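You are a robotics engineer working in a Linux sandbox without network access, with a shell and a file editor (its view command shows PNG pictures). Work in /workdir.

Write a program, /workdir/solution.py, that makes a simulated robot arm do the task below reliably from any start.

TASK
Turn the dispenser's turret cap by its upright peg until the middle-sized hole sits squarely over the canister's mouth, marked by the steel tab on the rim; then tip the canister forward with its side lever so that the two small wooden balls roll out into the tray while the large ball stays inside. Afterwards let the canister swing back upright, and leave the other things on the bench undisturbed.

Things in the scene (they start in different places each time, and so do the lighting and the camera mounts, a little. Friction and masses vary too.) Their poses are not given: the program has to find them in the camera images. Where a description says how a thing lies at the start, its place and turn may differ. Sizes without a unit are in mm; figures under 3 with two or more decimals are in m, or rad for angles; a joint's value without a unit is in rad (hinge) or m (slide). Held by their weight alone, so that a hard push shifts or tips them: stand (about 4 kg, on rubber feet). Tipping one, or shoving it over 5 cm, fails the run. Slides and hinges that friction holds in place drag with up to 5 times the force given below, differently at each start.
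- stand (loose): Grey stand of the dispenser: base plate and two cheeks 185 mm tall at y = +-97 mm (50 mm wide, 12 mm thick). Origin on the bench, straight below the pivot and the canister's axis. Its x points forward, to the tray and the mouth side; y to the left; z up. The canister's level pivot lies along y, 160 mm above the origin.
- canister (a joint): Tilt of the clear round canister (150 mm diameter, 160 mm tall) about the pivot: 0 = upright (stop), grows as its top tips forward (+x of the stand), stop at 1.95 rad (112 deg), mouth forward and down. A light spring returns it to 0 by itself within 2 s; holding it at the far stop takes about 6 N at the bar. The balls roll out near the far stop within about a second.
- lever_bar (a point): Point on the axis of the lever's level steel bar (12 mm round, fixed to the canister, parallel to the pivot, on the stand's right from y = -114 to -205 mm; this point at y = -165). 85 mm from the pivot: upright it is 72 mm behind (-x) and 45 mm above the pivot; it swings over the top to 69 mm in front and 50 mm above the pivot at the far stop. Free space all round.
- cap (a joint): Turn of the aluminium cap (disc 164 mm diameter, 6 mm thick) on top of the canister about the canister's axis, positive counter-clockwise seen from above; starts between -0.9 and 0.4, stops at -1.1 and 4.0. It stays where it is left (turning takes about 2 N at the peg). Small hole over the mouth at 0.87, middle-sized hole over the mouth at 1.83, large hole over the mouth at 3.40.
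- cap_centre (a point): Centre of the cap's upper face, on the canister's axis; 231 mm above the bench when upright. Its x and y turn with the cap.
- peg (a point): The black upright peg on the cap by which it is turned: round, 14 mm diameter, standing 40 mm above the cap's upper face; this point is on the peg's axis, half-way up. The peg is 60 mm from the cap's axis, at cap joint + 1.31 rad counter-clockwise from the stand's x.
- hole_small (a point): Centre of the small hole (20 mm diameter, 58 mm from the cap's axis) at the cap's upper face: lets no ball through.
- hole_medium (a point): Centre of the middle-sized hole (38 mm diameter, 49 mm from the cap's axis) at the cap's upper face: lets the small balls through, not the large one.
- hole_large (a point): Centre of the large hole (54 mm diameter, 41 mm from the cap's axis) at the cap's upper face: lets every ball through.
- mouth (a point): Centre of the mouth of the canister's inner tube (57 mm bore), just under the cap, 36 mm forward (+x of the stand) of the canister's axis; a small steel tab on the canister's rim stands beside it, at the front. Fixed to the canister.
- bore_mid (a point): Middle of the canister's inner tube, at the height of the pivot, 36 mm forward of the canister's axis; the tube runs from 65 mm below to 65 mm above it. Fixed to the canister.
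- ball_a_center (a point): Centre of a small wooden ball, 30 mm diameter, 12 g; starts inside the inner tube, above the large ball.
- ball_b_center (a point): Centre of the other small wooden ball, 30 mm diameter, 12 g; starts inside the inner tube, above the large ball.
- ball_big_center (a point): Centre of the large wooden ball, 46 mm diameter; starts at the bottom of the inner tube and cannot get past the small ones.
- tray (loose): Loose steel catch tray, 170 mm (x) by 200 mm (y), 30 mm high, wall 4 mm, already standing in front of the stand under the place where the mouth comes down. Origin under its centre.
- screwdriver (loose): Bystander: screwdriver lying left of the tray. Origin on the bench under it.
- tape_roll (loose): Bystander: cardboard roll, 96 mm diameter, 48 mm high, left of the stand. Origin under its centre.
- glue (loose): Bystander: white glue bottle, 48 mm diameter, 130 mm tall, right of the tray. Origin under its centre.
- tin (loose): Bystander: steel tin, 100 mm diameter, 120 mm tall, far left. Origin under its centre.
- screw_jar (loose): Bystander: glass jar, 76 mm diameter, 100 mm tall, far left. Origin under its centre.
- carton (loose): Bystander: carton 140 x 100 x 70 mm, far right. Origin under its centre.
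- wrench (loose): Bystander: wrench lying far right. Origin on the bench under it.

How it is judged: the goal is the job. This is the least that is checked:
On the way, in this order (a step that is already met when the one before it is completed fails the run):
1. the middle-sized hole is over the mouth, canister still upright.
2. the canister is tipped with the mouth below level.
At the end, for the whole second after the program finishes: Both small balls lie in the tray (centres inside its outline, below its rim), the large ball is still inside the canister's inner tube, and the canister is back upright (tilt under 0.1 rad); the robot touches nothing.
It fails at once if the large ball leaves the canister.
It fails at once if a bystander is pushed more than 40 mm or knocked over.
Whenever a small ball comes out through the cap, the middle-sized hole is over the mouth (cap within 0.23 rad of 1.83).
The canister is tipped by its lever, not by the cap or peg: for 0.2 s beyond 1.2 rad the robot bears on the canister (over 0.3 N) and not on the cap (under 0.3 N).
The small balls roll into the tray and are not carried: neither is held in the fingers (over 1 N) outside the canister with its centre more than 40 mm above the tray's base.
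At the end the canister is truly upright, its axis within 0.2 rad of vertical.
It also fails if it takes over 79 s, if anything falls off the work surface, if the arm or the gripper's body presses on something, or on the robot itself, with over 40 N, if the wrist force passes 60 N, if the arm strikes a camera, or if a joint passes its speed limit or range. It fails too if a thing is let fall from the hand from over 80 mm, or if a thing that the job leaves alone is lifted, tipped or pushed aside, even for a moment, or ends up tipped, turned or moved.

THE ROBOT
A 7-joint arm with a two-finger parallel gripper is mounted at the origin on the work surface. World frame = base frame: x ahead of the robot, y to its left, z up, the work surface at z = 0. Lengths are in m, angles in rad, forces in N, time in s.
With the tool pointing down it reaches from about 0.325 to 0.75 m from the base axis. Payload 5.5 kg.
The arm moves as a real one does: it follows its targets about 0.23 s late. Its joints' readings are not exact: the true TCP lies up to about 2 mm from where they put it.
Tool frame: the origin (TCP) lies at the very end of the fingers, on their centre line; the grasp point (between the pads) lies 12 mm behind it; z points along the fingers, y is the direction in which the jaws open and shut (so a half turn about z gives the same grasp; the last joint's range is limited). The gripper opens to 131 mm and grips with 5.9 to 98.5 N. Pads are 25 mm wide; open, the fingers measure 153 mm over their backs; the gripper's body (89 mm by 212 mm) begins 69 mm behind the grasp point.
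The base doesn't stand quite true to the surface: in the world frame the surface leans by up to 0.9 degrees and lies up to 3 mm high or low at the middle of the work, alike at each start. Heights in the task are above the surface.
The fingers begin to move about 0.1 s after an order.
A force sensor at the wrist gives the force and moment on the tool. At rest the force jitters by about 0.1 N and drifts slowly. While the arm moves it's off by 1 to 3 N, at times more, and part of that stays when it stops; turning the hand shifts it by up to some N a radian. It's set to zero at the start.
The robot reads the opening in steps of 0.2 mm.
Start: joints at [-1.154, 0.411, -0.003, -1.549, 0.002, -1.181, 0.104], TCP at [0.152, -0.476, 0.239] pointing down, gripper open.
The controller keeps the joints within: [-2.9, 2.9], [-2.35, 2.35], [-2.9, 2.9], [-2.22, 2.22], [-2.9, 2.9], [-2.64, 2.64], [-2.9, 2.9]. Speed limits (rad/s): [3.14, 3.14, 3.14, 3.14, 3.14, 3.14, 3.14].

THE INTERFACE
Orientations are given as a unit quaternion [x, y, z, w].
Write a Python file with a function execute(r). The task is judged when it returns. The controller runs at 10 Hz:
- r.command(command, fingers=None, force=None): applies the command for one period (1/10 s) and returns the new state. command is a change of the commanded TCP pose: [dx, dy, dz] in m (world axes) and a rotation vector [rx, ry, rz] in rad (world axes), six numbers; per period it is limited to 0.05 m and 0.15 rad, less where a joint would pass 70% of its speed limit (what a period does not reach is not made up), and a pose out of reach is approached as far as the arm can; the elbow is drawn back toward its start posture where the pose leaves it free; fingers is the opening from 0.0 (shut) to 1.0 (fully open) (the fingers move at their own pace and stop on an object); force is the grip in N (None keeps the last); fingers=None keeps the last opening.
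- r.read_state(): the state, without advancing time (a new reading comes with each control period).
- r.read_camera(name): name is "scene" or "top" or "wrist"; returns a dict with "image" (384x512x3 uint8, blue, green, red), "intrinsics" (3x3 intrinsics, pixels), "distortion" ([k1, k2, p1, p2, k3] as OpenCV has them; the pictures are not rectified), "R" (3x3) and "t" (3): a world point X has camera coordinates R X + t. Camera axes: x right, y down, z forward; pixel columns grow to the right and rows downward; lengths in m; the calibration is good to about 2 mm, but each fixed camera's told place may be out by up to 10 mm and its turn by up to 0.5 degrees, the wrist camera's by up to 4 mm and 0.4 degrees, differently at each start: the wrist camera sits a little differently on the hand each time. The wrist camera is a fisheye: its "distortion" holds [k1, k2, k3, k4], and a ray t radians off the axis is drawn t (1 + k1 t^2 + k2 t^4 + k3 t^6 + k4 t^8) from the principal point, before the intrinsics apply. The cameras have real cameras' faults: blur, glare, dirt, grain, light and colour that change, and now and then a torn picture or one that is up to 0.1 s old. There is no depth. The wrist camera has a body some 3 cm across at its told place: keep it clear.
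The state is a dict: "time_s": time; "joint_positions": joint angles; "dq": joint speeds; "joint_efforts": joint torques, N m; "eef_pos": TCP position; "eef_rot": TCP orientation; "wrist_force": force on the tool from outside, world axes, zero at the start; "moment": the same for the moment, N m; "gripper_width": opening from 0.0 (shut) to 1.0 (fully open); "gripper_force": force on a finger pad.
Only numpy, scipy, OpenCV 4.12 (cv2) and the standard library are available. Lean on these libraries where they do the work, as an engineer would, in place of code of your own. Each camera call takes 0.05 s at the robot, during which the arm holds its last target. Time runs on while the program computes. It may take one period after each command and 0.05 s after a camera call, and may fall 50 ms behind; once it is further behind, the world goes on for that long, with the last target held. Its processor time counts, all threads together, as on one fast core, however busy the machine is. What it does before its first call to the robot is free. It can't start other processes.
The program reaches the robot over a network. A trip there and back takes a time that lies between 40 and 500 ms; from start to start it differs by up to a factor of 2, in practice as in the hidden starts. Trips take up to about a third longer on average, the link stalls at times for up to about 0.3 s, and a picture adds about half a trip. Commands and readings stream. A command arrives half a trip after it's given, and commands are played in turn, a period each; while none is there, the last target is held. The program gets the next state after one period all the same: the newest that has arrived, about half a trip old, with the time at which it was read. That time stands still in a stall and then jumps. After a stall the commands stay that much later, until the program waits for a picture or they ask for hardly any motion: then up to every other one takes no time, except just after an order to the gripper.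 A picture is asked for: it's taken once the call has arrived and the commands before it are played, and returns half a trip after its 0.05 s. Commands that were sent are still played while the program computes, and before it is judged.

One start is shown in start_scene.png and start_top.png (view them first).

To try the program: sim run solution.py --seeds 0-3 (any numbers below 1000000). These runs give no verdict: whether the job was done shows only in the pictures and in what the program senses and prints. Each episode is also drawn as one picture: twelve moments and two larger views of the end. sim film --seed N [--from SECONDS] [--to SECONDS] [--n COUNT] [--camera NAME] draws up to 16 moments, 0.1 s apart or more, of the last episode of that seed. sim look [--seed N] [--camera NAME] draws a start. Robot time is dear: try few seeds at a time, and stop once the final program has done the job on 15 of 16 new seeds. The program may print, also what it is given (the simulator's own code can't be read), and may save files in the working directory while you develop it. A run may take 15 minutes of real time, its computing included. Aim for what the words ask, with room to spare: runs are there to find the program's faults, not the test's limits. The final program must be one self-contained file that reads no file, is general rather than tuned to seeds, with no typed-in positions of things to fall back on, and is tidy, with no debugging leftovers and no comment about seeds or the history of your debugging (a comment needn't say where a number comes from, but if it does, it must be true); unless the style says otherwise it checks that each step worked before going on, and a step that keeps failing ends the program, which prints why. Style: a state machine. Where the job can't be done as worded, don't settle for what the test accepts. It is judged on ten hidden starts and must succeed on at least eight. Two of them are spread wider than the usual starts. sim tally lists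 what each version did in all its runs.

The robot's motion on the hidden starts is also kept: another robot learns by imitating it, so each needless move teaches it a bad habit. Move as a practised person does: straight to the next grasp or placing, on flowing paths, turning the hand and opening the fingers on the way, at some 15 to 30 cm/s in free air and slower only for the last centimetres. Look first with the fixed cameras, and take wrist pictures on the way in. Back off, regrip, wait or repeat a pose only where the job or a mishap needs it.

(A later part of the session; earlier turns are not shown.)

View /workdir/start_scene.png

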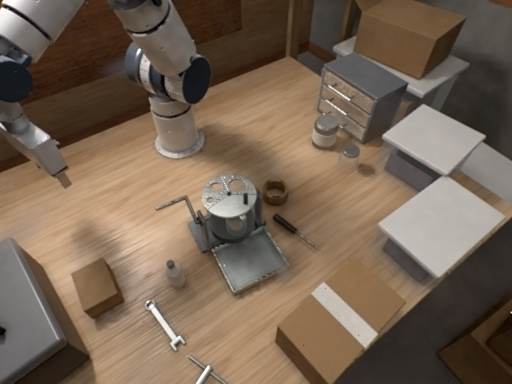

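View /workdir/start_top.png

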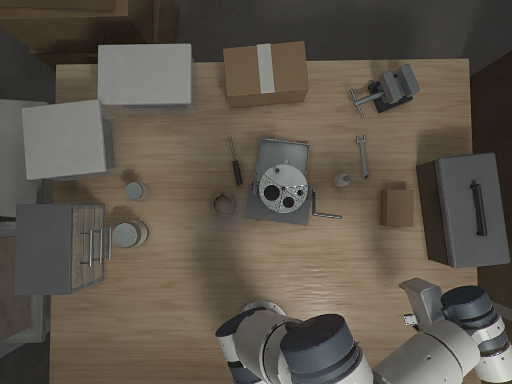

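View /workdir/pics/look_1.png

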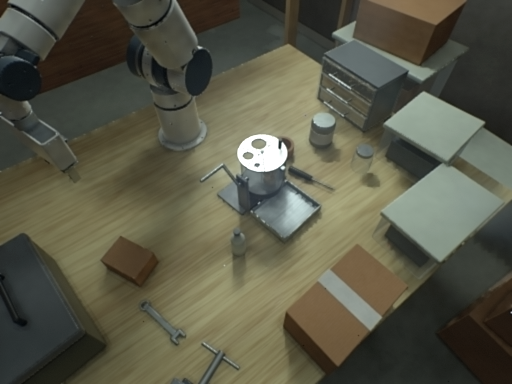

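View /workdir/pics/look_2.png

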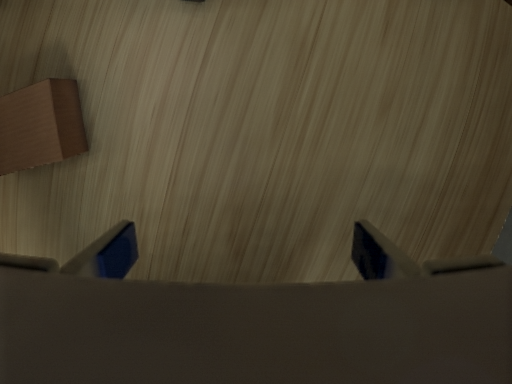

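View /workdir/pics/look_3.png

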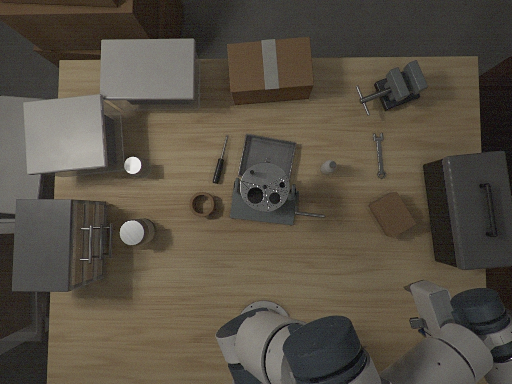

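```bash
cd /workdir; mkdir -p data; cat > cap0.py <<'E'
import pickle, glob, numpy as np
def execute(r):
    s=r.read_state()
    d={'state':s}
    for n in ['top','scene','wrist']:
        d[n]=r.read_camera(n)
    d['top2']=r.read_camera('top'); d['scene2']=r.read_camera('scene')
    print(r.read_state()['time_s'])
    import hashlib
    h=hashlib.md5(d['top']['image'].tobytes()).hexdigest()[:6]
    print('file',h)
    pickle.dump(d,open(f'data/s_{h}.pkl','wb'))
E
time sim run cap0.py --seeds 0-11; ls data pics
```

```text
seed 0: ran (2.13 s)
  peaks (forces smoothed over 0.04 s; joint_speed as a share of its limit): {'wrist_N': 0.64, 'joint_speed': 0.0}
  printed:
    0.8083
    file bce1ad
seed 1: ran (2.09 s)
  peaks (forces smoothed over 0.04 s; joint_speed as a share of its limit): {'wrist_N': 0.64, 'joint_speed': 0.0}
  printed:
    0.7583
    file 3bc413
seed 2: ran (2.06 s)
  peaks (forces smoothed over 0.04 s; joint_speed as a share of its limit): {'wrist_N': 0.64, 'joint_speed': 0.0}
  printed:
    0.7333
    file 11da12
seed 3: ran (1.92 s)
  peaks (forces smoothed over 0.04 s; joint_speed as a share of its limit): {'wrist_N': 0.64, 'joint_speed': 0.0}
  printed:
    0.6
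    file 7885e8
seed 4: ran (1.92 s)
  peaks (forces smoothed over 0.04 s; joint_speed as a share of its limit): {'wrist_N': 0.64, 'joint_speed': 0.0}
  printed:
    0.5917
    file bca0c2
seed 5: ran (2.38 s, 0.08 s of it while the program computed)
  peaks (forces smoothed over 0.04 s; joint_speed as a share of its limit): {'wrist_N': 0.64, 'joint_speed': 0.0}
  printed:
    0.9583
    file c83a44
seed 6: ran (1.98 s)
  peaks (forces smoothed over 0.04 s; joint_speed as a share of its limit): {'wrist_N': 0.64, 'joint_speed': 0.0}
  printed:
    0.6583
    file c528d8
seed 7: ran (2.15 s)
  peaks (forces smoothed over 0.04 s; joint_speed as a share of its limit): {'wrist_N': 0.64, 'joint_speed': 0.0}
  printed:
    0.8083
    file cf58ff
seed 8: ran (2.12 s)
  peaks (forces smoothed over 0.04 s; joint_speed as a share of its limit): {'wrist_N': 0.64, 'joint_speed': 0.0}
  printed:
    0.775
    file 9fed49
seed 9: ran (2.09 s)
  peaks (forces smoothed over 0.04 s; joint_speed as a share of its limit): {'wrist_N': 0.64, 'joint_speed': 0.0}
  printed:
    0.725
    file e3c841
seed 10: ran (2.13 s)
  peaks (forces smoothed over 0.04 s; joint_speed as a share of its limit): {'wrist_N': 0.64, 'joint_speed': 0.0}
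  printed:
    0.8
    file a75251
seed 11: ran (2.02 s)
  peaks (forces smoothed over 0.04 s; joint_speed as a share of its limit): {'wrist_N': 0.64, 'joint_speed': 0.0}
  printed:
    0.6917
    file be859a
12 run
data:
s_11da12.pkl
s_3bc413.pkl
s_7885e8.pkl
s_9fed49.pkl
s_a75251.pkl
s_bca0c2.pkl
s_bce1ad.pkl
s_be859a.pkl
s_c528d8.pkl
s_c83a44.pkl
s_cf58ff.pkl
s_e3c841.pkl

pics:
look_1.png
look_2.png
look_3.png

real	0m36.948s
user	0m0.042s
sys	0m0.000s
```

```bash
cd /workdir; i=0; for h in bce1ad 3bc413 11da12 7885e8 bca0c2 c83a44 c528d8 cf58ff 9fed49 e3c841 a75251 be859a; do mv data/s_$h.pkl data/start$i.pkl; i=$((i+1)); done
cat > /tmp/a.py <<'E'
import pickle,numpy as np,cv2
from scipy.spatial.transform import Rotation as Ro
np.set_printoptions(precision=4,suppress=True,linewidth=150)
T=[];S=[]
for i in range(12):
    d=pickle.load(open(f'data/start{i}.pkl','rb'))
    if i<2:
        print(d['state'])
        for n in ['top','scene','wrist']:
            c=d[n]; print(n,{k:v for k,v in c.items() if k!='image'}, 'pos',-np.array(c['R']).T@c['t'])
    s=d['state'];Rt=Ro.from_quat(s['eef_rot']).as_matrix();c=d['wrist']
    print(Rt.T@(-np.array(c['R']).T@c['t']-s['eef_pos']), (Rt.T@np.array(c['R']).T).ravel())
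    T.append(cv2.resize(d['top']['image'][100:260,190:370],None,fx=2.5,fy=2.5,interpolation=cv2.INTER_CUBIC))
    S.append(cv2.resize(d['scene']['image'][125:305,150:330],None,fx=2.5,fy=2.5,interpolation=cv2.INTER_CUBIC))
for L,n in((T,'T'),(S,'S')):
    cv2.imwrite(f'/tmp/{n}.png',np.vstack([np.hstack(L[k:k+4]) for k in (0,4,8)]))
E
python3 /tmp/a.py
```

View /tmp/T.png

View /tmp/S.png

```text
{'time_s': 0.0, 'joint_positions': array([-1.1544,  0.4183, -0.002 , -1.5559,  0.0028, -1.1811,  0.1039]), 'dq': array([-0.0037,  0.0002, -0.0026, -0.0009,  0.0001,  0.0029,  0.0002]), 'joint_efforts': array([  0.1837, -57.731 ,  -4.9488,  21.748 ,  -1.8642,  -0.1863,   0.0098]), 'eef_pos': array([ 0.1513, -0.472 ,  0.2327]), 'eef_rot': array([ 0.8076, -0.5896, -0.0055, -0.0042]), 'wrist_force': array([0., 0., 0.]), 'moment': array([-0.0017, -0.0011, -0.0025]), 'gripper_force': 0.0, 'gripper_width': 0.9994508009153319}
top {'intrinsics': array([[332.0587,   0.    , 255.5   ],
       [  0.    , 332.0587, 191.5   ],
       [  0.    ,   0.    ,   1.    ]]), 'distortion': array([-0.,  0.,  0.,  0.,  0.]), 'R': array([[ 0.0083, -0.9999,  0.0061],
       [-0.9981, -0.0086, -0.0611],
       [ 0.0611, -0.0056, -0.9981]]), 't': array([0.0012, 0.543 , 1.3014])} pos [0.4624 0.0132 1.3322]
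scene {'intrinsics': array([[338.336,   0.   , 255.5  ],
       [  0.   , 338.336, 191.5  ],
       [  0.   ,   0.   ,   1.   ]]), 'distortion': array([-0.05,  0.06,  0.  ,  0.  ,  0.  ]), 'R': array([[ 0.582 ,  0.8132, -0.001 ],
       [ 0.6353, -0.4554, -0.6236],
       [-0.5076,  0.3623, -0.7817]]), 't': array([-0.3061, -0.2317,  1.5253])} pos [ 1.0996 -0.4093  1.0475]
wrist {'intrinsics': array([[335.44,   0.  , 255.5 ],
       [  0.  , 335.2 , 191.5 ],
       [  0.  ,   0.  ,   1.  ]]), 'distortion': array([-0.012,  0.   ,  0.   ,  0.   ]), 'R': array([[-0.9526, -0.3042,  0.0003],
       [-0.2937,  0.9199,  0.2599],
       [-0.0793,  0.2475, -0.9656]]), 't': array([-0.0052,  0.4453,  0.5491])} pos [ 0.1693 -0.5471  0.4146]
[ 0.0745  0.0056 -0.1829] [-0.0004 -0.9692 -0.2464  1.     -0.0006  0.0005 -0.0006 -0.2464  0.9692]
{'time_s': 0.0, 'joint_positions': array([-1.1544,  0.4184, -0.002 , -1.556 ,  0.0028, -1.181 ,  0.1039]), 'dq': array([-0.0035,  0.0007, -0.    ,  0.0003,  0.0003,  0.0018,  0.0006]), 'joint_efforts': array([  0.1851, -57.7204,  -4.9437,  21.7606,  -1.8548,  -0.1822,   0.0096]), 'eef_pos': array([ 0.1513, -0.472 ,  0.2327]), 'eef_rot': array([ 0.8076, -0.5896, -0.0055, -0.0042]), 'wrist_force': array([0., 0., 0.]), 'moment': array([ 0.0025, -0.0057,  0.0017]), 'gripper_force': 0.0, 'gripper_width': 0.9994508009153319}
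top {'intrinsics': array([[332.0587,   0.    , 255.5   ],
       [  0.    , 332.0587, 191.5   ],
       [  0.    ,   0.    ,   1.    ]]), 'distortion': array([-0.,  0.,  0.,  0.,  0.]), 'R': array([[ 0.0145, -0.9995,  0.0293],
       [-0.9978, -0.0164, -0.0636],
       [ 0.0641, -0.0283, -0.9975]]), 't': array([-0.0098,  0.5398,  1.2792])} pos [0.4568 0.0352 1.3107]
scene {'intrinsics': array([[338.336,   0.   , 255.5  ],
       [  0.   , 338.336, 191.5  ],
       [  0.   ,   0.   ,   1.   ]]), 'distortion': array([-0.05,  0.06,  0.  ,  0.  ,  0.  ]), 'R': array([[ 0.6021,  0.7983, -0.0157],
       [ 0.6385, -0.4933, -0.5908],
       [-0.4793,  0.3457, -0.8067]]), 't': array([-0.3279, -0.2674,  1.4963])} pos [ 1.0855 -0.3874  1.0439]
wrist {'intrinsics': array([[335.44,   0.  , 255.5 ],
       [  0.  , 335.2 , 191.5 ],
       [  0.  ,   0.  ,   1.  ]]), 'distortion': array([-0.012,  0.   ,  0.   ,  0.   ]), 'R': array([[-0.9526, -0.3042,  0.0003],
       [-0.2937,  0.9199,  0.2599],
       [-0.0793,  0.2475, -0.9656]]), 't': array([-0.0052,  0.4452,  0.5491])} pos [ 0.1693 -0.5471  0.4145]
[ 0.0745  0.0056 -0.1829] [-0.0004 -0.9691 -0.2465  1.     -0.0006  0.0004 -0.0006 -0.2465  0.9691]
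[ 0.0744  0.0057 -0.1829] [-0.0005 -0.9692 -0.2465  1.     -0.0006  0.0004 -0.0006 -0.2465  0.9692]
[ 0.0744  0.0056 -0.1828] [-0.0003 -0.9691 -0.2466  1.     -0.0004  0.0004 -0.0005 -0.2466  0.9691]
[ 0.0744  0.0056 -0.1829] [-0.0004 -0.9691 -0.2465  1.     -0.0005  0.0004 -0.0005 -0.2465  0.9691]
[ 0.0745  0.0056 -0.1829] [-0.0005 -0.9692 -0.2464  1.     -0.0006  0.0004 -0.0006 -0.2464  0.9692]
[ 0.0744  0.0056 -0.1828] [-0.0003 -0.9691 -0.2467  1.     -0.0004  0.0004 -0.0005 -0.2467  0.9691]
[ 0.0745  0.0056 -0.1829] [-0.0004 -0.9692 -0.2464  1.     -0.0006  0.0004 -0.0006 -0.2464  0.9692]
[ 0.0745  0.0056 -0.1829] [-0.0004 -0.9692 -0.2465  1.     -0.0005  0.0005 -0.0006 -0.2465  0.9692]
[ 0.0744  0.0057 -0.1829] [-0.0005 -0.9691 -0.2466  1.     -0.0006  0.0004 -0.0006 -0.2466  0.9691]
[ 0.0745  0.0057 -0.1829] [-0.0005 -0.9692 -0.2464  1.     -0.0006  0.0004 -0.0006 -0.2464  0.9692]
[ 0.0745  0.0056 -0.1829] [-0.0003 -0.9691 -0.2466  1.     -0.0004  0.0004 -0.0005 -0.2466  0.9691]
```

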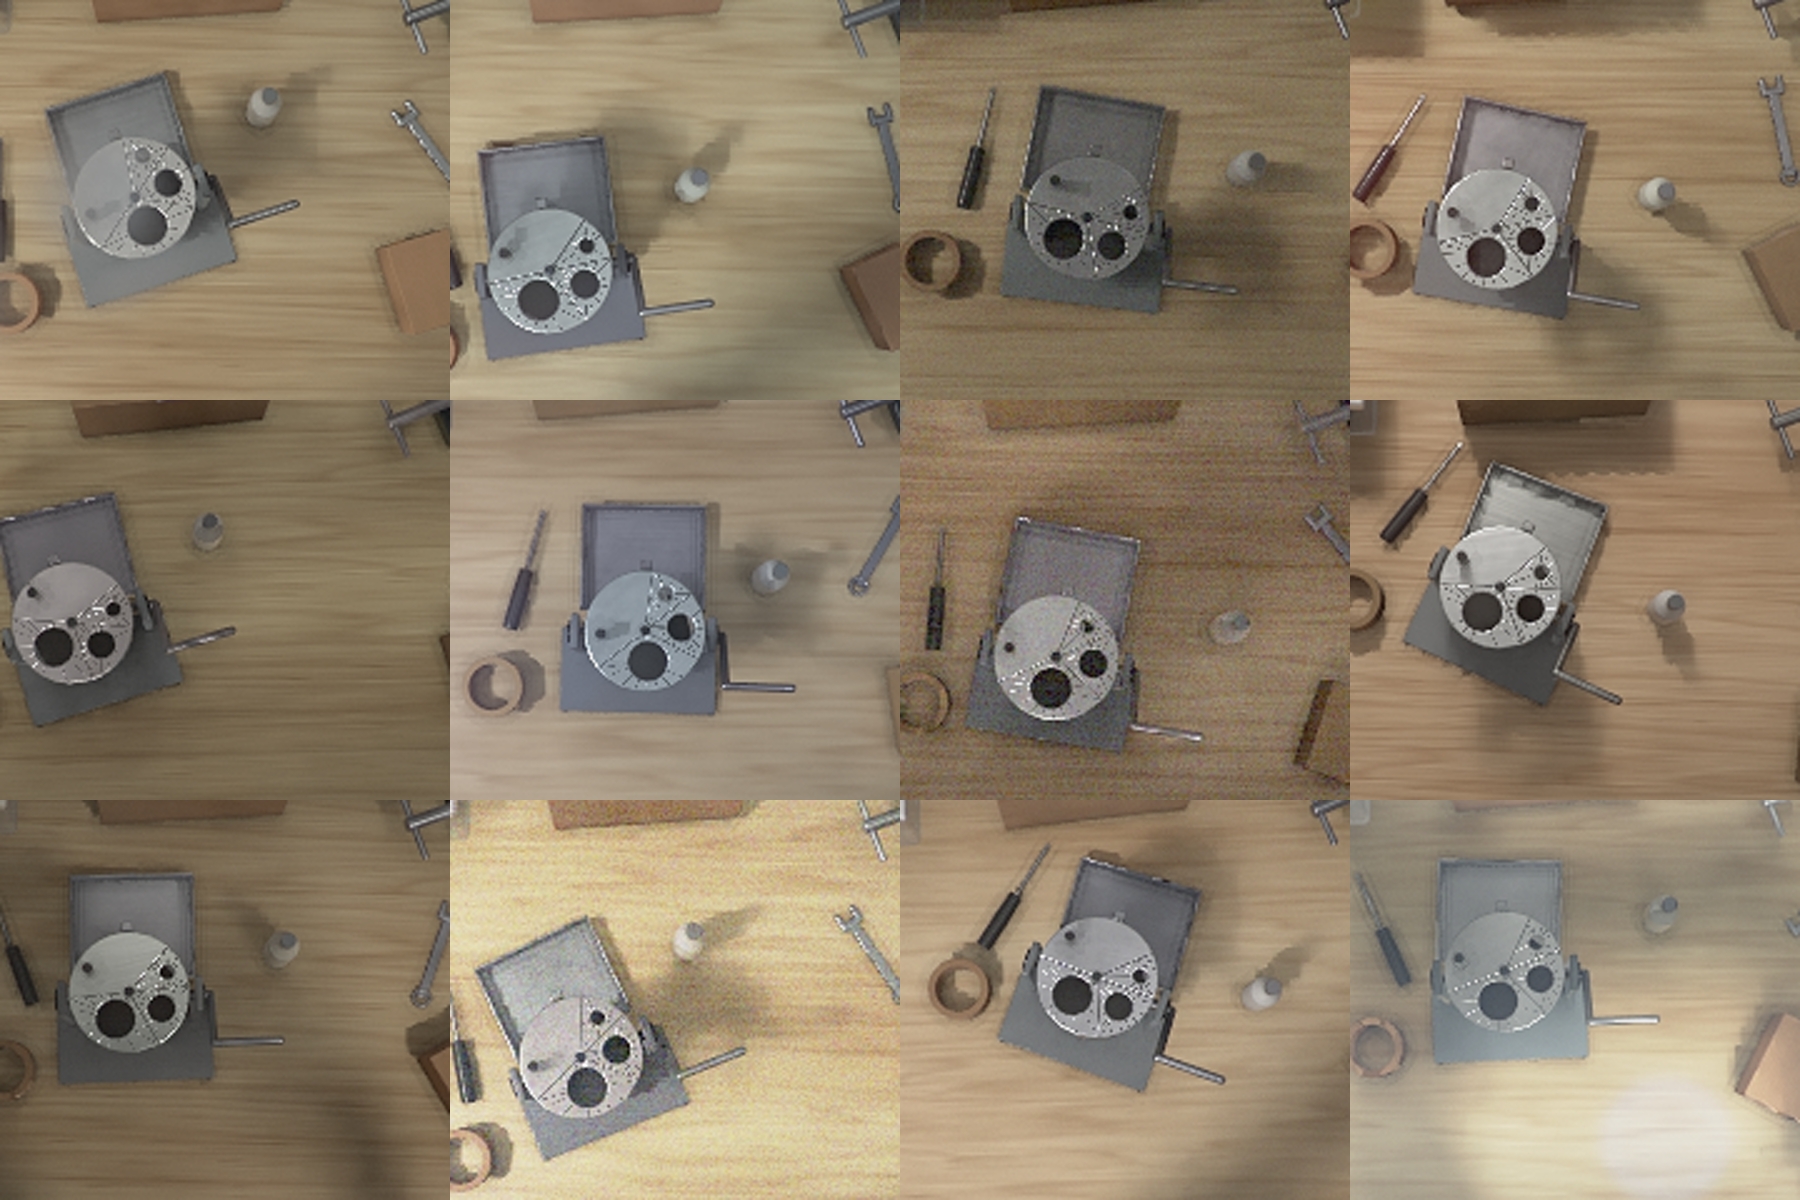

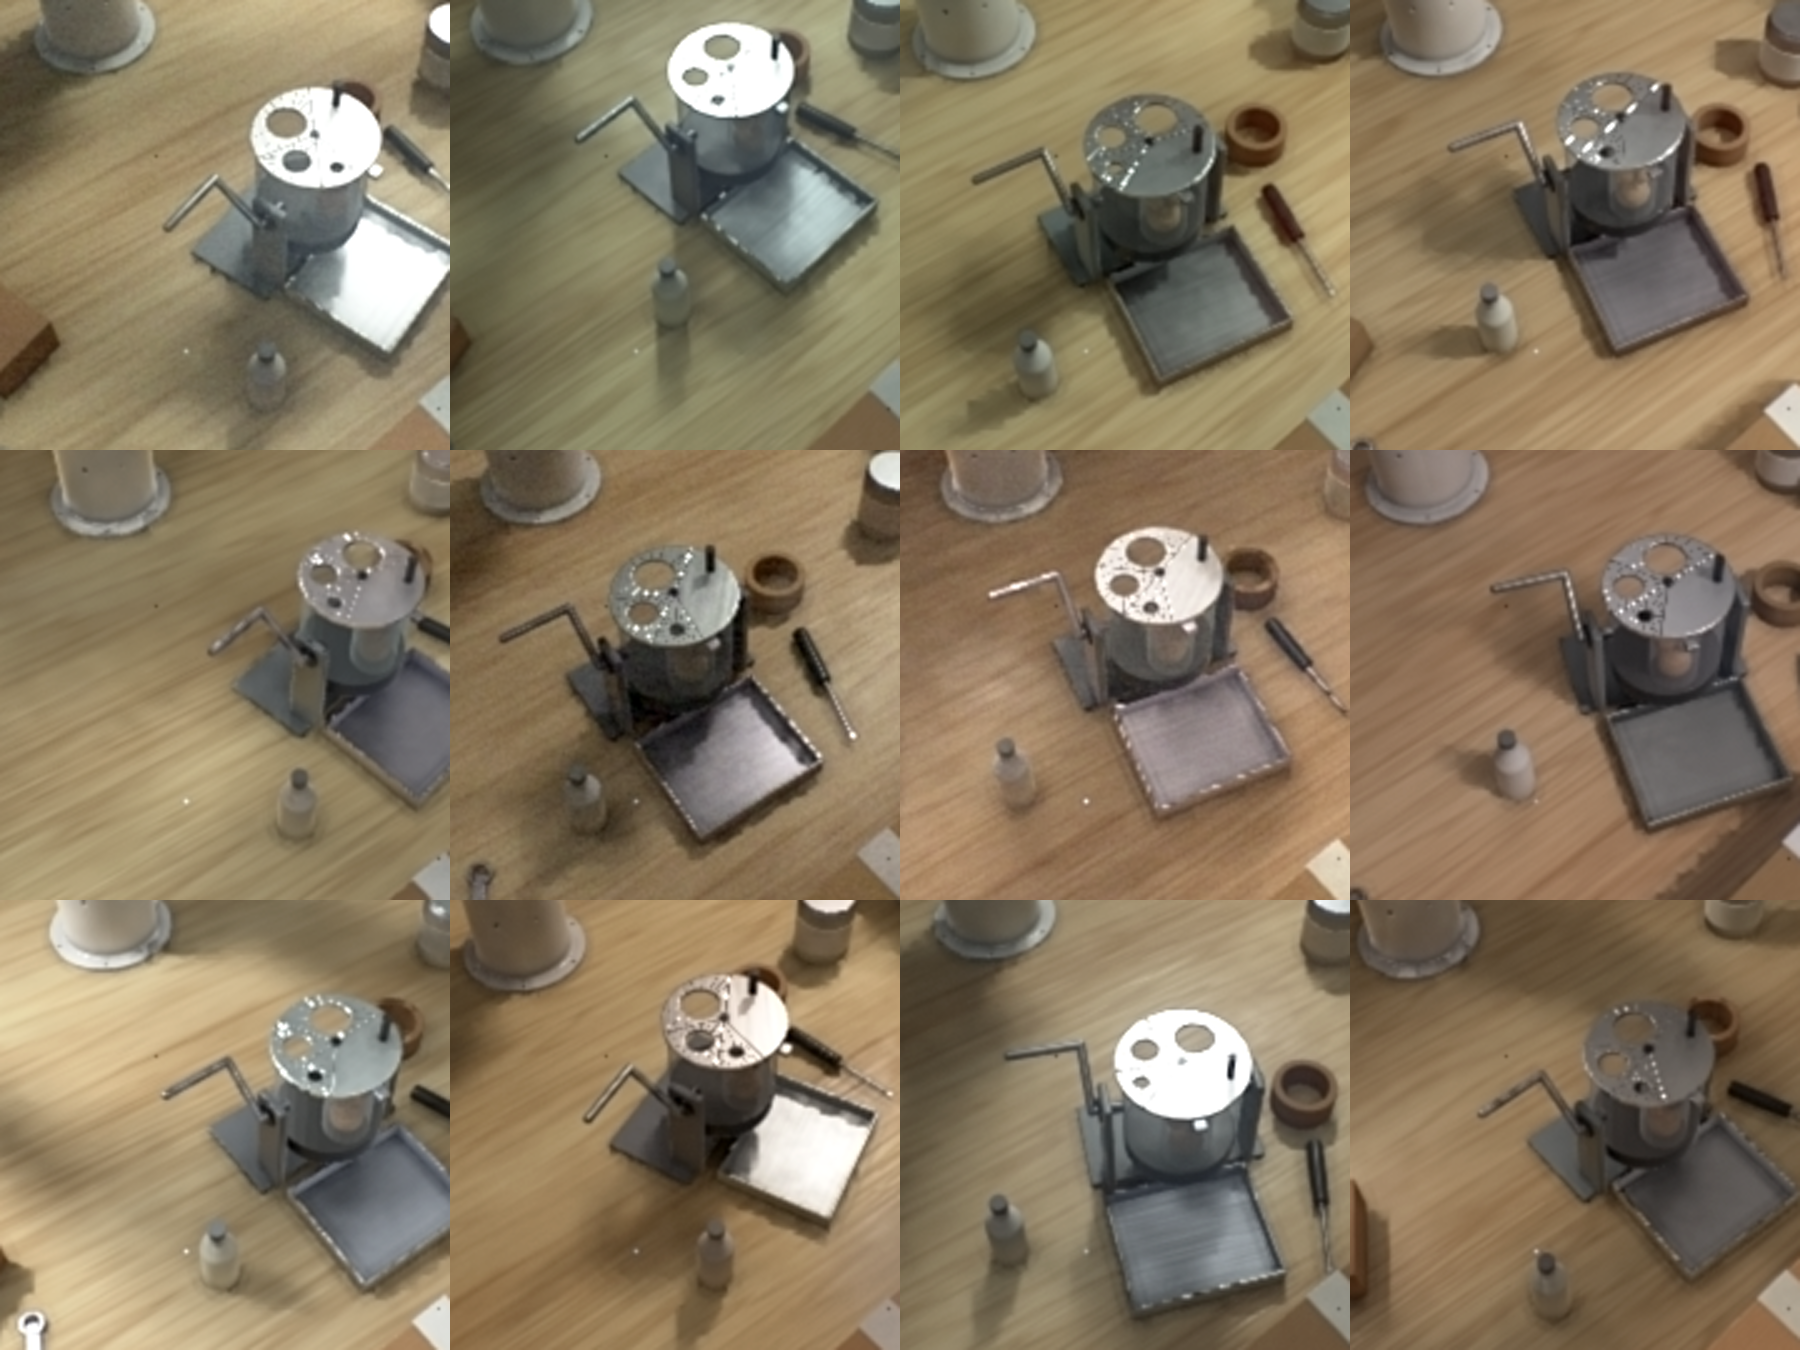

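```bash
cd /workdir; cat > /tmp/a.py <<'E'
import pickle,numpy as np,cv2
L=[]
for i in range(12):
    d=pickle.load(open(f'data/start{i}.pkl','rb'))
    im=d['wrist']['image']
    a=np.hstack([im[200:300,50:160],im[200:300,335:445]])
    a=(255*(a/255.)**0.6).astype(np.uint8)
    L.append(cv2.resize(a,None,fx=3,fy=3,interpolation=cv2.INTER_CUBIC))
cv2.imwrite('/tmp/W.png',np.vstack([np.hstack(L[k:k+3]) for k in (0,3,6,9)]))
E
python3 /tmp/a.py
```

View /tmp/W.png

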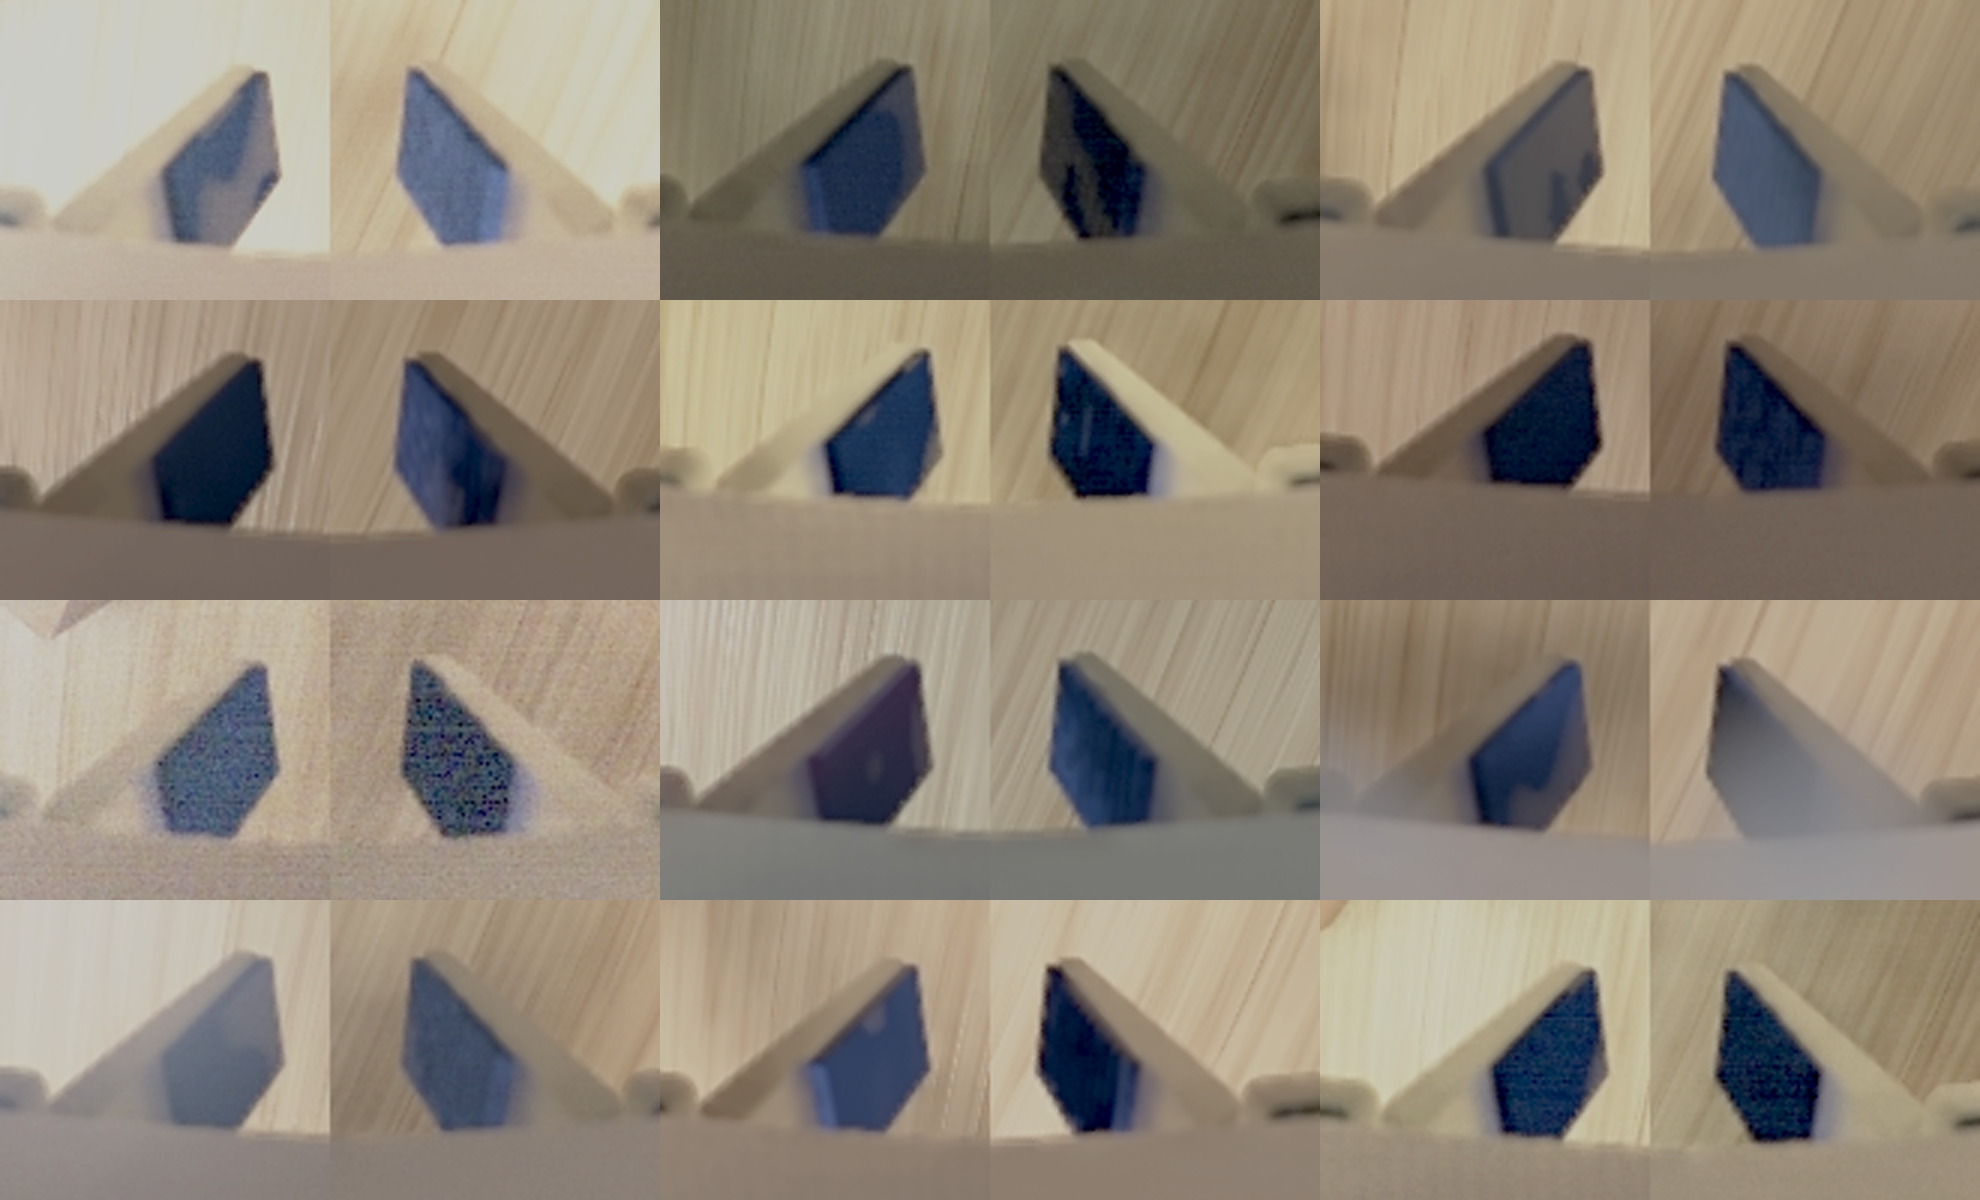

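```bash
cd /workdir; mkdir -p dev; cat > dev/vis.py <<'E'
import cv2, numpy as np
from scipy.optimize import least_squares
from scipy.spatial.transform import Rotation
cv2.setNumThreads(1)
CAP_Z, CAP_R = 0.231, 0.082
PEG_ORBIT, PEG_PHASE, PEG_R, PEG_H = 0.060, 1.31, 0.007, 0.040
HOLES = ((0.87, 0.058, 0.010), (1.83, 0.049, 0.019), (3.40, 0.041, 0.027))
def polar(r,a,z=0.):
    a=np.asarray(a,float); return np.stack(np.broadcast_arrays(r*np.cos(a),r*np.sin(a),z),-1)
class View:
    def __init__(s,shot,fisheye=False):
        s.image=shot['image'].astype(np.float32); s.K=np.array(shot['intrinsics'],float); s.D=np.array(shot['distortion'],float)
        s.R=np.array(shot['R'],float); s.t=np.array(shot['t'],float); s.fisheye=fisheye
    @property
    def eye(s): return -s.R.T@s.t
    def project(s,X):
        X=np.asarray(X,float); c=(X.reshape(-1,3)@s.R.T+s.t)[None]
        f=cv2.fisheye.projectPoints if s.fisheye else cv2.projectPoints
        return f(c,np.zeros(3),np.zeros(3),s.K,s.D)[0].reshape(X.shape[:-1]+(2,))
    def sample(s,uv,img=None):
        return cv2.remap(s.image if img is None else img,uv.astype(np.float32),None,cv2.INTER_LINEAR,borderMode=cv2.BORDER_REPLICATE)
    def plane(s,xs,ys,z):
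        X=np.stack(np.broadcast_arrays(xs[:,None],ys[None],z),-1)
        return s.sample(s.project(X))
CELL=0.004
def cap_templates():
    n=int(CAP_R/CELL); g=np.arange(-n,n+1)*CELL
    P=np.stack(np.broadcast_arrays(g[:,None],g[None],0.),-1)
    disc=lambda c,r: np.clip((r-np.linalg.norm(P-c,axis=-1))/CELL+.5,0,1)
    mask=(disc(0,CAP_R-CELL)>.5).astype(np.float32)
    out=[]
    for a in np.arange(0,2*np.pi,np.pi/24):
        t=-disc(polar(PEG_ORBIT,a+PEG_PHASE),PEG_R)-disc(0,.006)-sum(disc(polar(d,a-q),r) for q,d,r in HOLES)
        t=(t-t[mask>0].mean())*mask
        out.append((a,(t/np.linalg.norm(t)).astype(np.float32)))
    return mask,out
def find_cap(v,T):
    mask,ts=T
    xs=np.arange(.18,.85,CELL); ys=np.arange(-.45,.45,CELL)
    g=v.plane(xs,ys,CAP_Z).mean(2); g-=g.mean()
    m=cv2.matchTemplate(g,mask,cv2.TM_CCORR); sd=np.sqrt(np.maximum(cv2.matchTemplate(g*g,mask,cv2.TM_CCORR)-m*m/mask.sum(),0)+mask.sum()*9)
    S=np.array([cv2.matchTemplate(g,t,cv2.TM_CCORR)/sd for a,t in ts])
    k,i,j=np.unravel_index(S.argmax(),S.shape); n=len(mask)//2
    M=S.max(0); best=M[i,j]; M[max(i-15,0):i+15,max(j-15,0):j+15]=0
    return xs[i+n],ys[j+n],ts[k][0],best,M.max()
E
cat > /tmp/a.py <<'E'
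import sys,pickle,time; sys.path.insert(0,'dev')
from vis import *
T=cap_templates()
for i in range(12):
    d=pickle.load(open(f'data/start{i}.pkl','rb'))
    t=time.process_time(); print(i,np.round(find_cap(View(d['top']),T),3),time.process_time()-t)
E
python3 /tmp/a.py
```

```text
0 [0.572 0.046 0.654 0.854 0.597] 0.293365522
1 [0.472 0.086 6.152 0.858 0.648] 0.1449697310000002
2 [5.360e-01 2.000e-03 5.629e+00 8.360e-01 6.330e-01] 0.07376116100000019
3 [0.512 0.022 6.152 0.87  0.636] 0.06694442999999994
4 [0.552 0.122 5.89  0.883 0.547] 0.058509876999999655
5 [ 0.52  -0.042  0.393  0.848  0.613] 0.058065228999999885
6 [0.504 0.006 0.131 0.901 0.56 ] 0.06228544299999994
7 [0.584 0.042 5.89  0.869 0.579] 0.07866613399999967
8 [0.576 0.058 6.152 0.861 0.595] 0.066613759
9 [0.508 0.066 0.524 0.897 0.632] 0.06404971100000001
10 [ 0.596 -0.014  5.498  0.864  0.632] 0.06891624299999988
11 [0.58  0.038 0.    0.853 0.69 ] 0.06214159999999991
```

```bash
cd /workdir; cat > /tmp/a.py <<'E'
import sys,pickle,time; sys.path.insert(0,'dev')
from vis import *
T=cap_templates()
acc={z:[] for z in (0.01,0.03,0.205,0.225)}
for i in range(12):
    d=pickle.load(open(f'data/start{i}.pkl','rb'))
    v=View(d['top']); x,y,a,_,_=find_cap(v,T)
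    L=np.log(cv2.GaussianBlur(v.image,(0,0),.7)+10); ch=L[...,2]-L[...,0]
    ya=np.arange(-np.pi,np.pi,.005)
    def band(dx):
        P=np.stack(np.broadcast_arrays(-.072+dx,np.linspace(-.2,-.125,20),.205),-1)
        W=np.einsum('kij,nj->kni',Rotation.from_euler('z',ya[:,None]).as_matrix(),P)+[x,y,0]
        return v.sample(v.project(W),ch)
    sc=(np.minimum(band(.014),band(-.014))-band(0)).mean(1)
    yaw=ya[sc.argmax()]; print(i,x,y,round(yaw,3),round((a-yaw+np.pi)%(2*np.pi)-np.pi,2),sc.max(),sc[abs(ya-yaw)>.15].max())
    for z in acc:
        g=np.arange(.25,-.25,-.0005)
        P=np.stack(np.broadcast_arrays(g[:,None],g[None],z),-1)
        W=P@Rotation.from_euler('z',yaw).as_matrix().T+[x,y,0]
        im=v.sample(v.project(W)); acc[z].append(im/im.mean()*130)
o=[]
for z in (0.01,0.205):
    m=np.clip(np.mean(acc[z],0),0,255).astype(np.uint8)
    for k in range(0,1000,100):
        for l in range(0,1000,20): m[k,l]=m[l,k]=(0,0,255)
    o.append(m)
cv2.imwrite('/tmp/avg.png',np.hstack(o))
E
python3 /tmp/a.py
```

View /tmp/avg.png

```text
0 0.5720000000000003 0.04600000000000043 0.323 0.33 0.26226673 0.03632704
1 0.47200000000000025 0.08600000000000046 0.153 -0.28 0.28373745 0.034509055
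2 0.5360000000000003 0.0020000000000003904 -0.102 -0.55 0.26800254 0.01777887
3 0.5120000000000002 0.022000000000000408 -0.157 0.03 0.2362527 0.0394871
4 0.5520000000000003 0.1220000000000005 0.278 -0.67 0.25543523 0.039547842
5 0.5200000000000002 -0.04199999999999965 -0.037 0.43 0.25233966 0.041781604
6 0.5040000000000002 0.006000000000000394 -0.157 0.29 0.254771 0.060330708
7 0.5840000000000003 0.042000000000000426 -0.392 -0.0 0.27576238 0.03276658
8 0.5760000000000003 0.05800000000000044 0.068 -0.2 0.27918229 0.050012607
9 0.5080000000000002 0.06600000000000045 0.408 0.12 0.2584268 0.04327338
10 0.5960000000000003 -0.013999999999999624 -0.377 -0.41 0.29642636 0.039145313
11 0.5800000000000003 0.03800000000000042 0.043 -0.04 0.25044024 0.027159277
```

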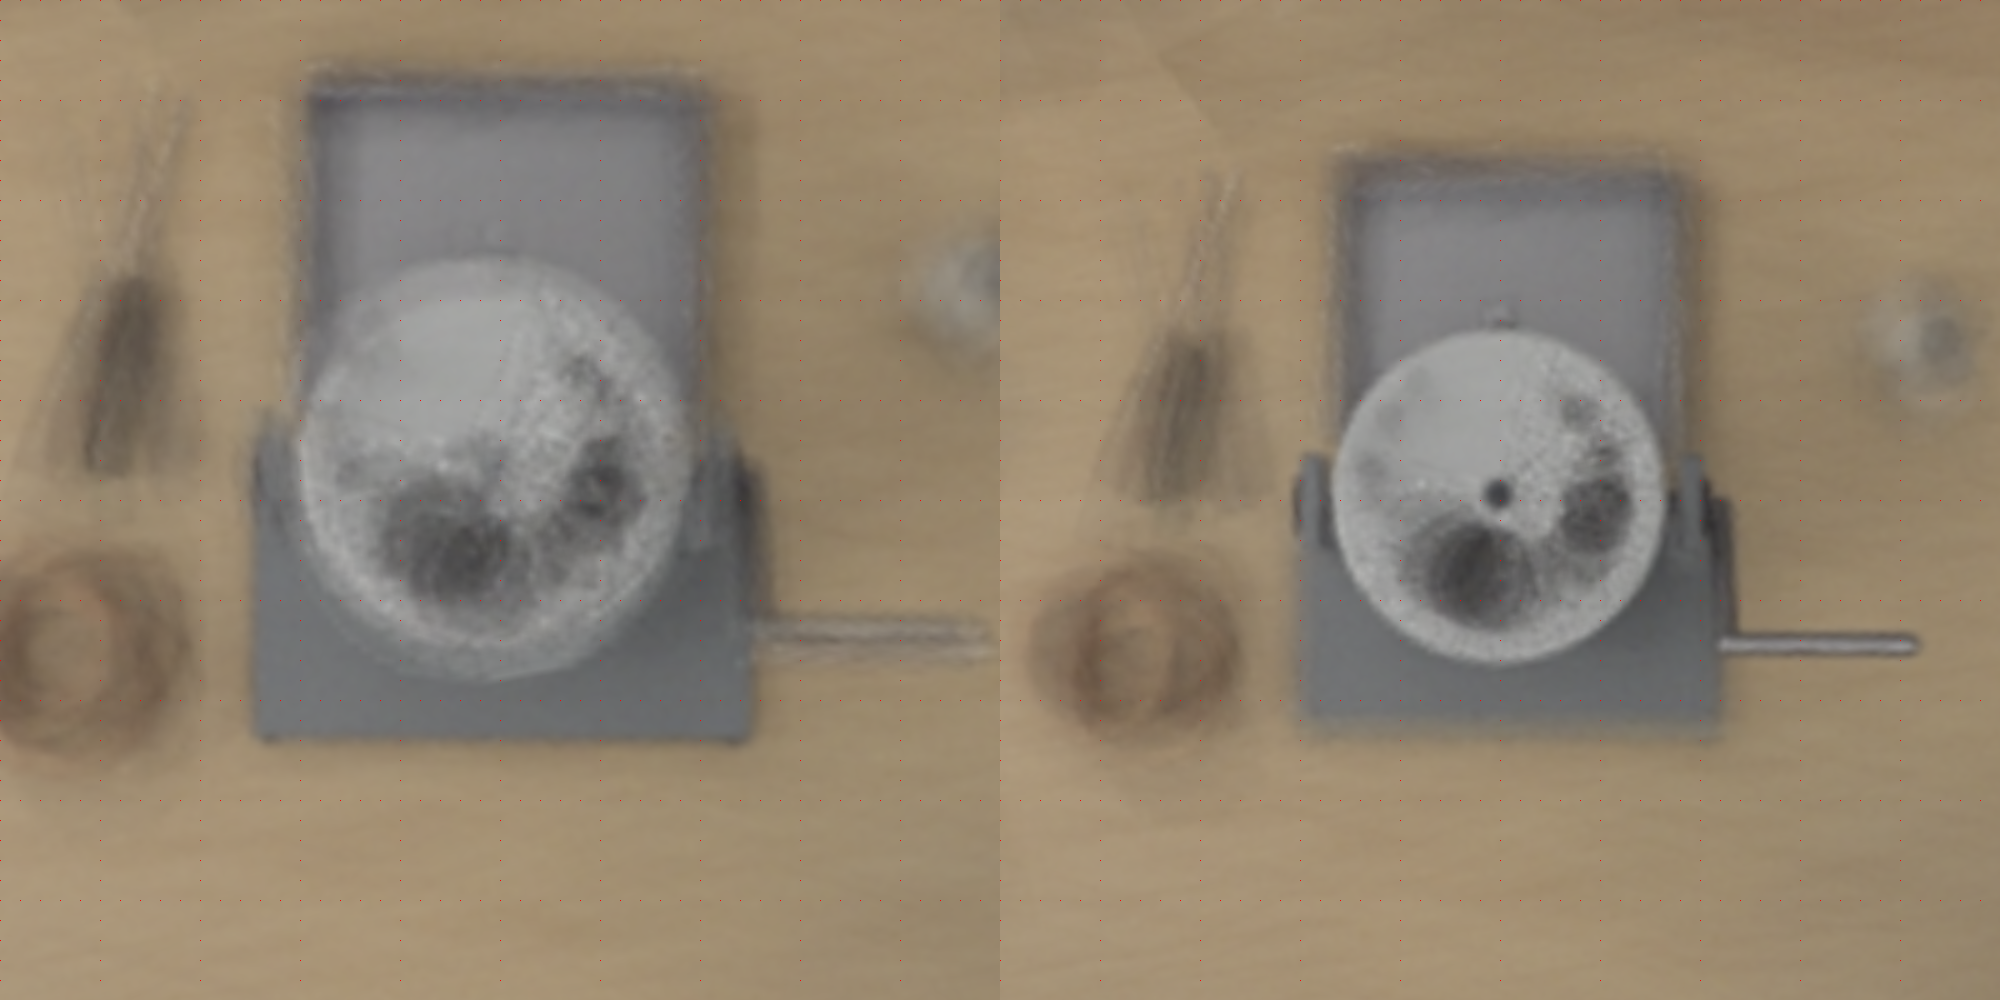

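```bash
cd /workdir; cat >> dev/vis.py <<'E'
def find_yaw(v,x,y):
    L=np.log(cv2.GaussianBlur(v.image,(0,0),.7)+10); ch=L[...,2]-L[...,0]
    ya=np.arange(-np.pi,np.pi,.005)
    def band(dx):
        P=np.stack(np.broadcast_arrays(-.072+dx,np.linspace(-.2,-.125,20),.205),-1)
        W=np.einsum('kij,nj->kni',Rotation.from_euler('z',ya[:,None]).as_matrix(),P)+[x,y,0]
        return v.sample(v.project(W),ch)
    sc=(np.minimum(band(.014),band(-.014))-band(0)).mean(1)
    return ya[sc.argmax()]
E
cat > dev/rec.py <<'E'

class _Rec:
    def __init__(s, r): s.r=r; s.log=[]
    def command(s,c,fingers=None,force=None):
        st=s.r.command(c,fingers=fingers,force=force); s.log.append(('cmd',np.array(c),fingers,force,st)); return st
    def read_state(s): return s.r.read_state()
    def read_camera(s,n):
        d=s.r.read_camera(n); s.log.append(('cam',n,d,s.r.read_state())); return d
_execute=execute
def execute(r):
    import pickle,glob
    rec=_Rec(r)
    try: _execute(rec)
    finally:
        import hashlib
        h=hashlib.md5(rec.log[0][2]['image'].tobytes()).hexdigest()[:6]
        print('LOG',h)
        pickle.dump(rec.log,open(f'data/log_{h}.pkl','wb'))
E
cat > dev/run.sh <<'E'
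#!/bin/bash
# usage: run.sh program seeds tag
cd /workdir; cat $1 dev/rec.py > /workdir/_dev.py
sim run _dev.py --seeds $2 | tee /tmp/out.txt
awk -v tag=$3 '/^seed /{s=$2; sub(":","",s)} /LOG /{system("mv data/log_"$2".pkl data/"tag"_"s".pkl")}' /tmp/out.txt
cat /tmp/out.txt >> dev/all_runs.txt
E
chmod +x dev/run.sh
cat dev/vis.py - > dev/e1.py <<'E'
T=cap_templates()
def down(yaw): return Rotation.from_euler('z',yaw)*Rotation.from_euler('x',np.pi)
def execute(r):
    v=View(r.read_camera('top')); r.read_camera('wrist')
    x,y,a,_,_=find_cap(v,T); yaw=find_yaw(v,x,y); q=(a-yaw+np.pi)%(2*np.pi)-np.pi
    s=r.read_state(); cur=[s['eef_pos'].copy(),Rotation.from_quat(s['eef_rot'])]
    def go(p,R,T,f=None,lift=0):
        p0,R0=cur; rv=(R*R0.inv()).as_rotvec(); n=int(T*10)
        for k in range(1,n+1):
            u=k/n; u=u*u*(3-2*u); pk=p0+(p-p0)*u+np.array([0,0,lift*4*u*(1-u)]); Rk=Rotation.from_rotvec(rv*u)*R0
            r.command(np.r_[pk-cur[0],(Rk*cur[1].inv()).as_rotvec()],fingers=f); cur[:]=pk,Rk
    def look():
        r.read_camera('wrist')
        for _ in range(6): s=r.command(np.zeros(6))
        r.read_camera('wrist')
        print(np.round(s['eef_pos']-cur[0],4),np.round((Rotation.from_quat(s['eef_rot'])*cur[1].inv()).as_rotvec(),4),np.round(s['joint_positions'],2),np.round(s['wrist_force'],1))
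    c=np.array([x,y,0]); pa=yaw+q+1.31
    go(c+polar(.06,pa,.33),down(max(pa-np.pi,-2.5)),3,.35,.03); look()
    go(c+polar(.06,yaw+np.pi,.30),down(yaw),2.5); look()
    go(c+Rotation.from_euler('z',yaw).apply([-.072,-.165,.28]),down(yaw+np.pi/2),2); look()
    go(c+Rotation.from_euler('z',yaw).apply([.069,-.165,.28]),down(yaw+np.pi/2)*Rotation.from_euler('x',.3),1.5); look()
E
dev/run.sh dev/e1.py 0-2 e1
```

```text
seed 0: ran (14.48 s, 0.09 s of it while the program computed)
  peaks (forces smoothed over 0.04 s; joint_speed as a share of its limit): {'wrist_N': 1.6, 'joint_speed': 0.66}
  printed:
    [ 0.0011 -0.005   0.006 ] [-0.015  -0.0062 -0.0013] [ 0.06  0.4   0.35 -1.27 -0.15 -1.5   1.57] [-0.7 -0.1  0.2]
    [-0.0003 -0.0043  0.0068] [ 0.0035 -0.0141 -0.0004] [-0.02  0.32  0.23 -1.46 -0.07 -1.35 -0.11] [-8.  -5.5 -0. ]
    [ 0.0008 -0.0059  0.0058] [ 0.0104  0.0038 -0.0014] [-0.35  0.47  0.31 -1.3  -0.13 -1.4  -1.94] [ -2.6 -13.6   0.4]
    [-0.0269 -0.0069 -0.0168] [ 0.0159 -0.0039  0.0449] [-0.4   1.1   1.72 -0.52 -1.51 -2.34 -1.79] [ -2.3 -14.    1.4]
    LOG bce1ad
seed 1: ran (14.52 s, 0.12 s of it while the program computed)
  peaks (forces smoothed over 0.04 s; joint_speed as a share of its limit): {'wrist_N': 1.23, 'joint_speed': 0.47}
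  printed:
    [ 0.0013 -0.0054  0.0059] [-0.0155  0.0036 -0.0017] [ 0.16  0.31  0.31 -1.4  -0.11 -1.46  2.43] [-3.2 -1.   0.5]
    [-0.0009 -0.0046  0.0063] [ 0.0015 -0.0139 -0.0007] [ 0.19  0.13  0.13 -1.72 -0.02 -1.28  0.17] [0.8 5.8 0.2]
    [ 0.0006 -0.0057  0.0056] [ 0.013   0.0011 -0.0043] [-0.13  0.23  0.02 -1.66  0.01 -1.26 -1.83] [-5.   7.6  0.5]
    [ 0.0006 -0.0041  0.0055] [ 0.0126  0.0019 -0.0045] [-0.13  0.77  0.31 -0.82 -0.22 -1.88 -1.63] [-4.1  7.8  0.8]
    LOG 3bc413
seed 2: ran (14.39 s, 0.09 s of it while the program computed)
  peaks (forces smoothed over 0.04 s; joint_speed as a share of its limit): {'wrist_N': 1.19, 'joint_speed': 0.46}
  printed:
    [ 0.0009 -0.003   0.0057] [-0.0075  0.0106  0.0019] [ 0.02  0.51  0.24 -1.09 -0.12 -1.57  2.72] [-2.1 -1.3  0.7]
    [-0.0004 -0.0044  0.0072] [-0.0025 -0.0157 -0.0006] [-0.06  0.23  0.23 -1.59 -0.06 -1.31  0.28] [-0.3  1.5  1.2]
    [ 0.0005 -0.0052  0.0056] [ 0.0135 -0.0019 -0.0032] [-0.35  0.28  0.14 -1.58 -0.03 -1.28 -1.67] [-2.7  1.9  0.2]
    [ 0.0018 -0.0027  0.0034] [ 0.0145 -0.0007 -0.0032] [-0.33  0.91  0.53 -0.52 -0.39 -2.07 -1.53] [-2.4  1.7  0.6]
    LOG 11da12
seed 0 drawn, picture: /workdir/pics/film_15_0.png
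seed 1 drawn, picture: /workdir/pics/film_15_1.png
seed 2 drawn, picture: /workdir/pics/film_15_2.png
3 run
```

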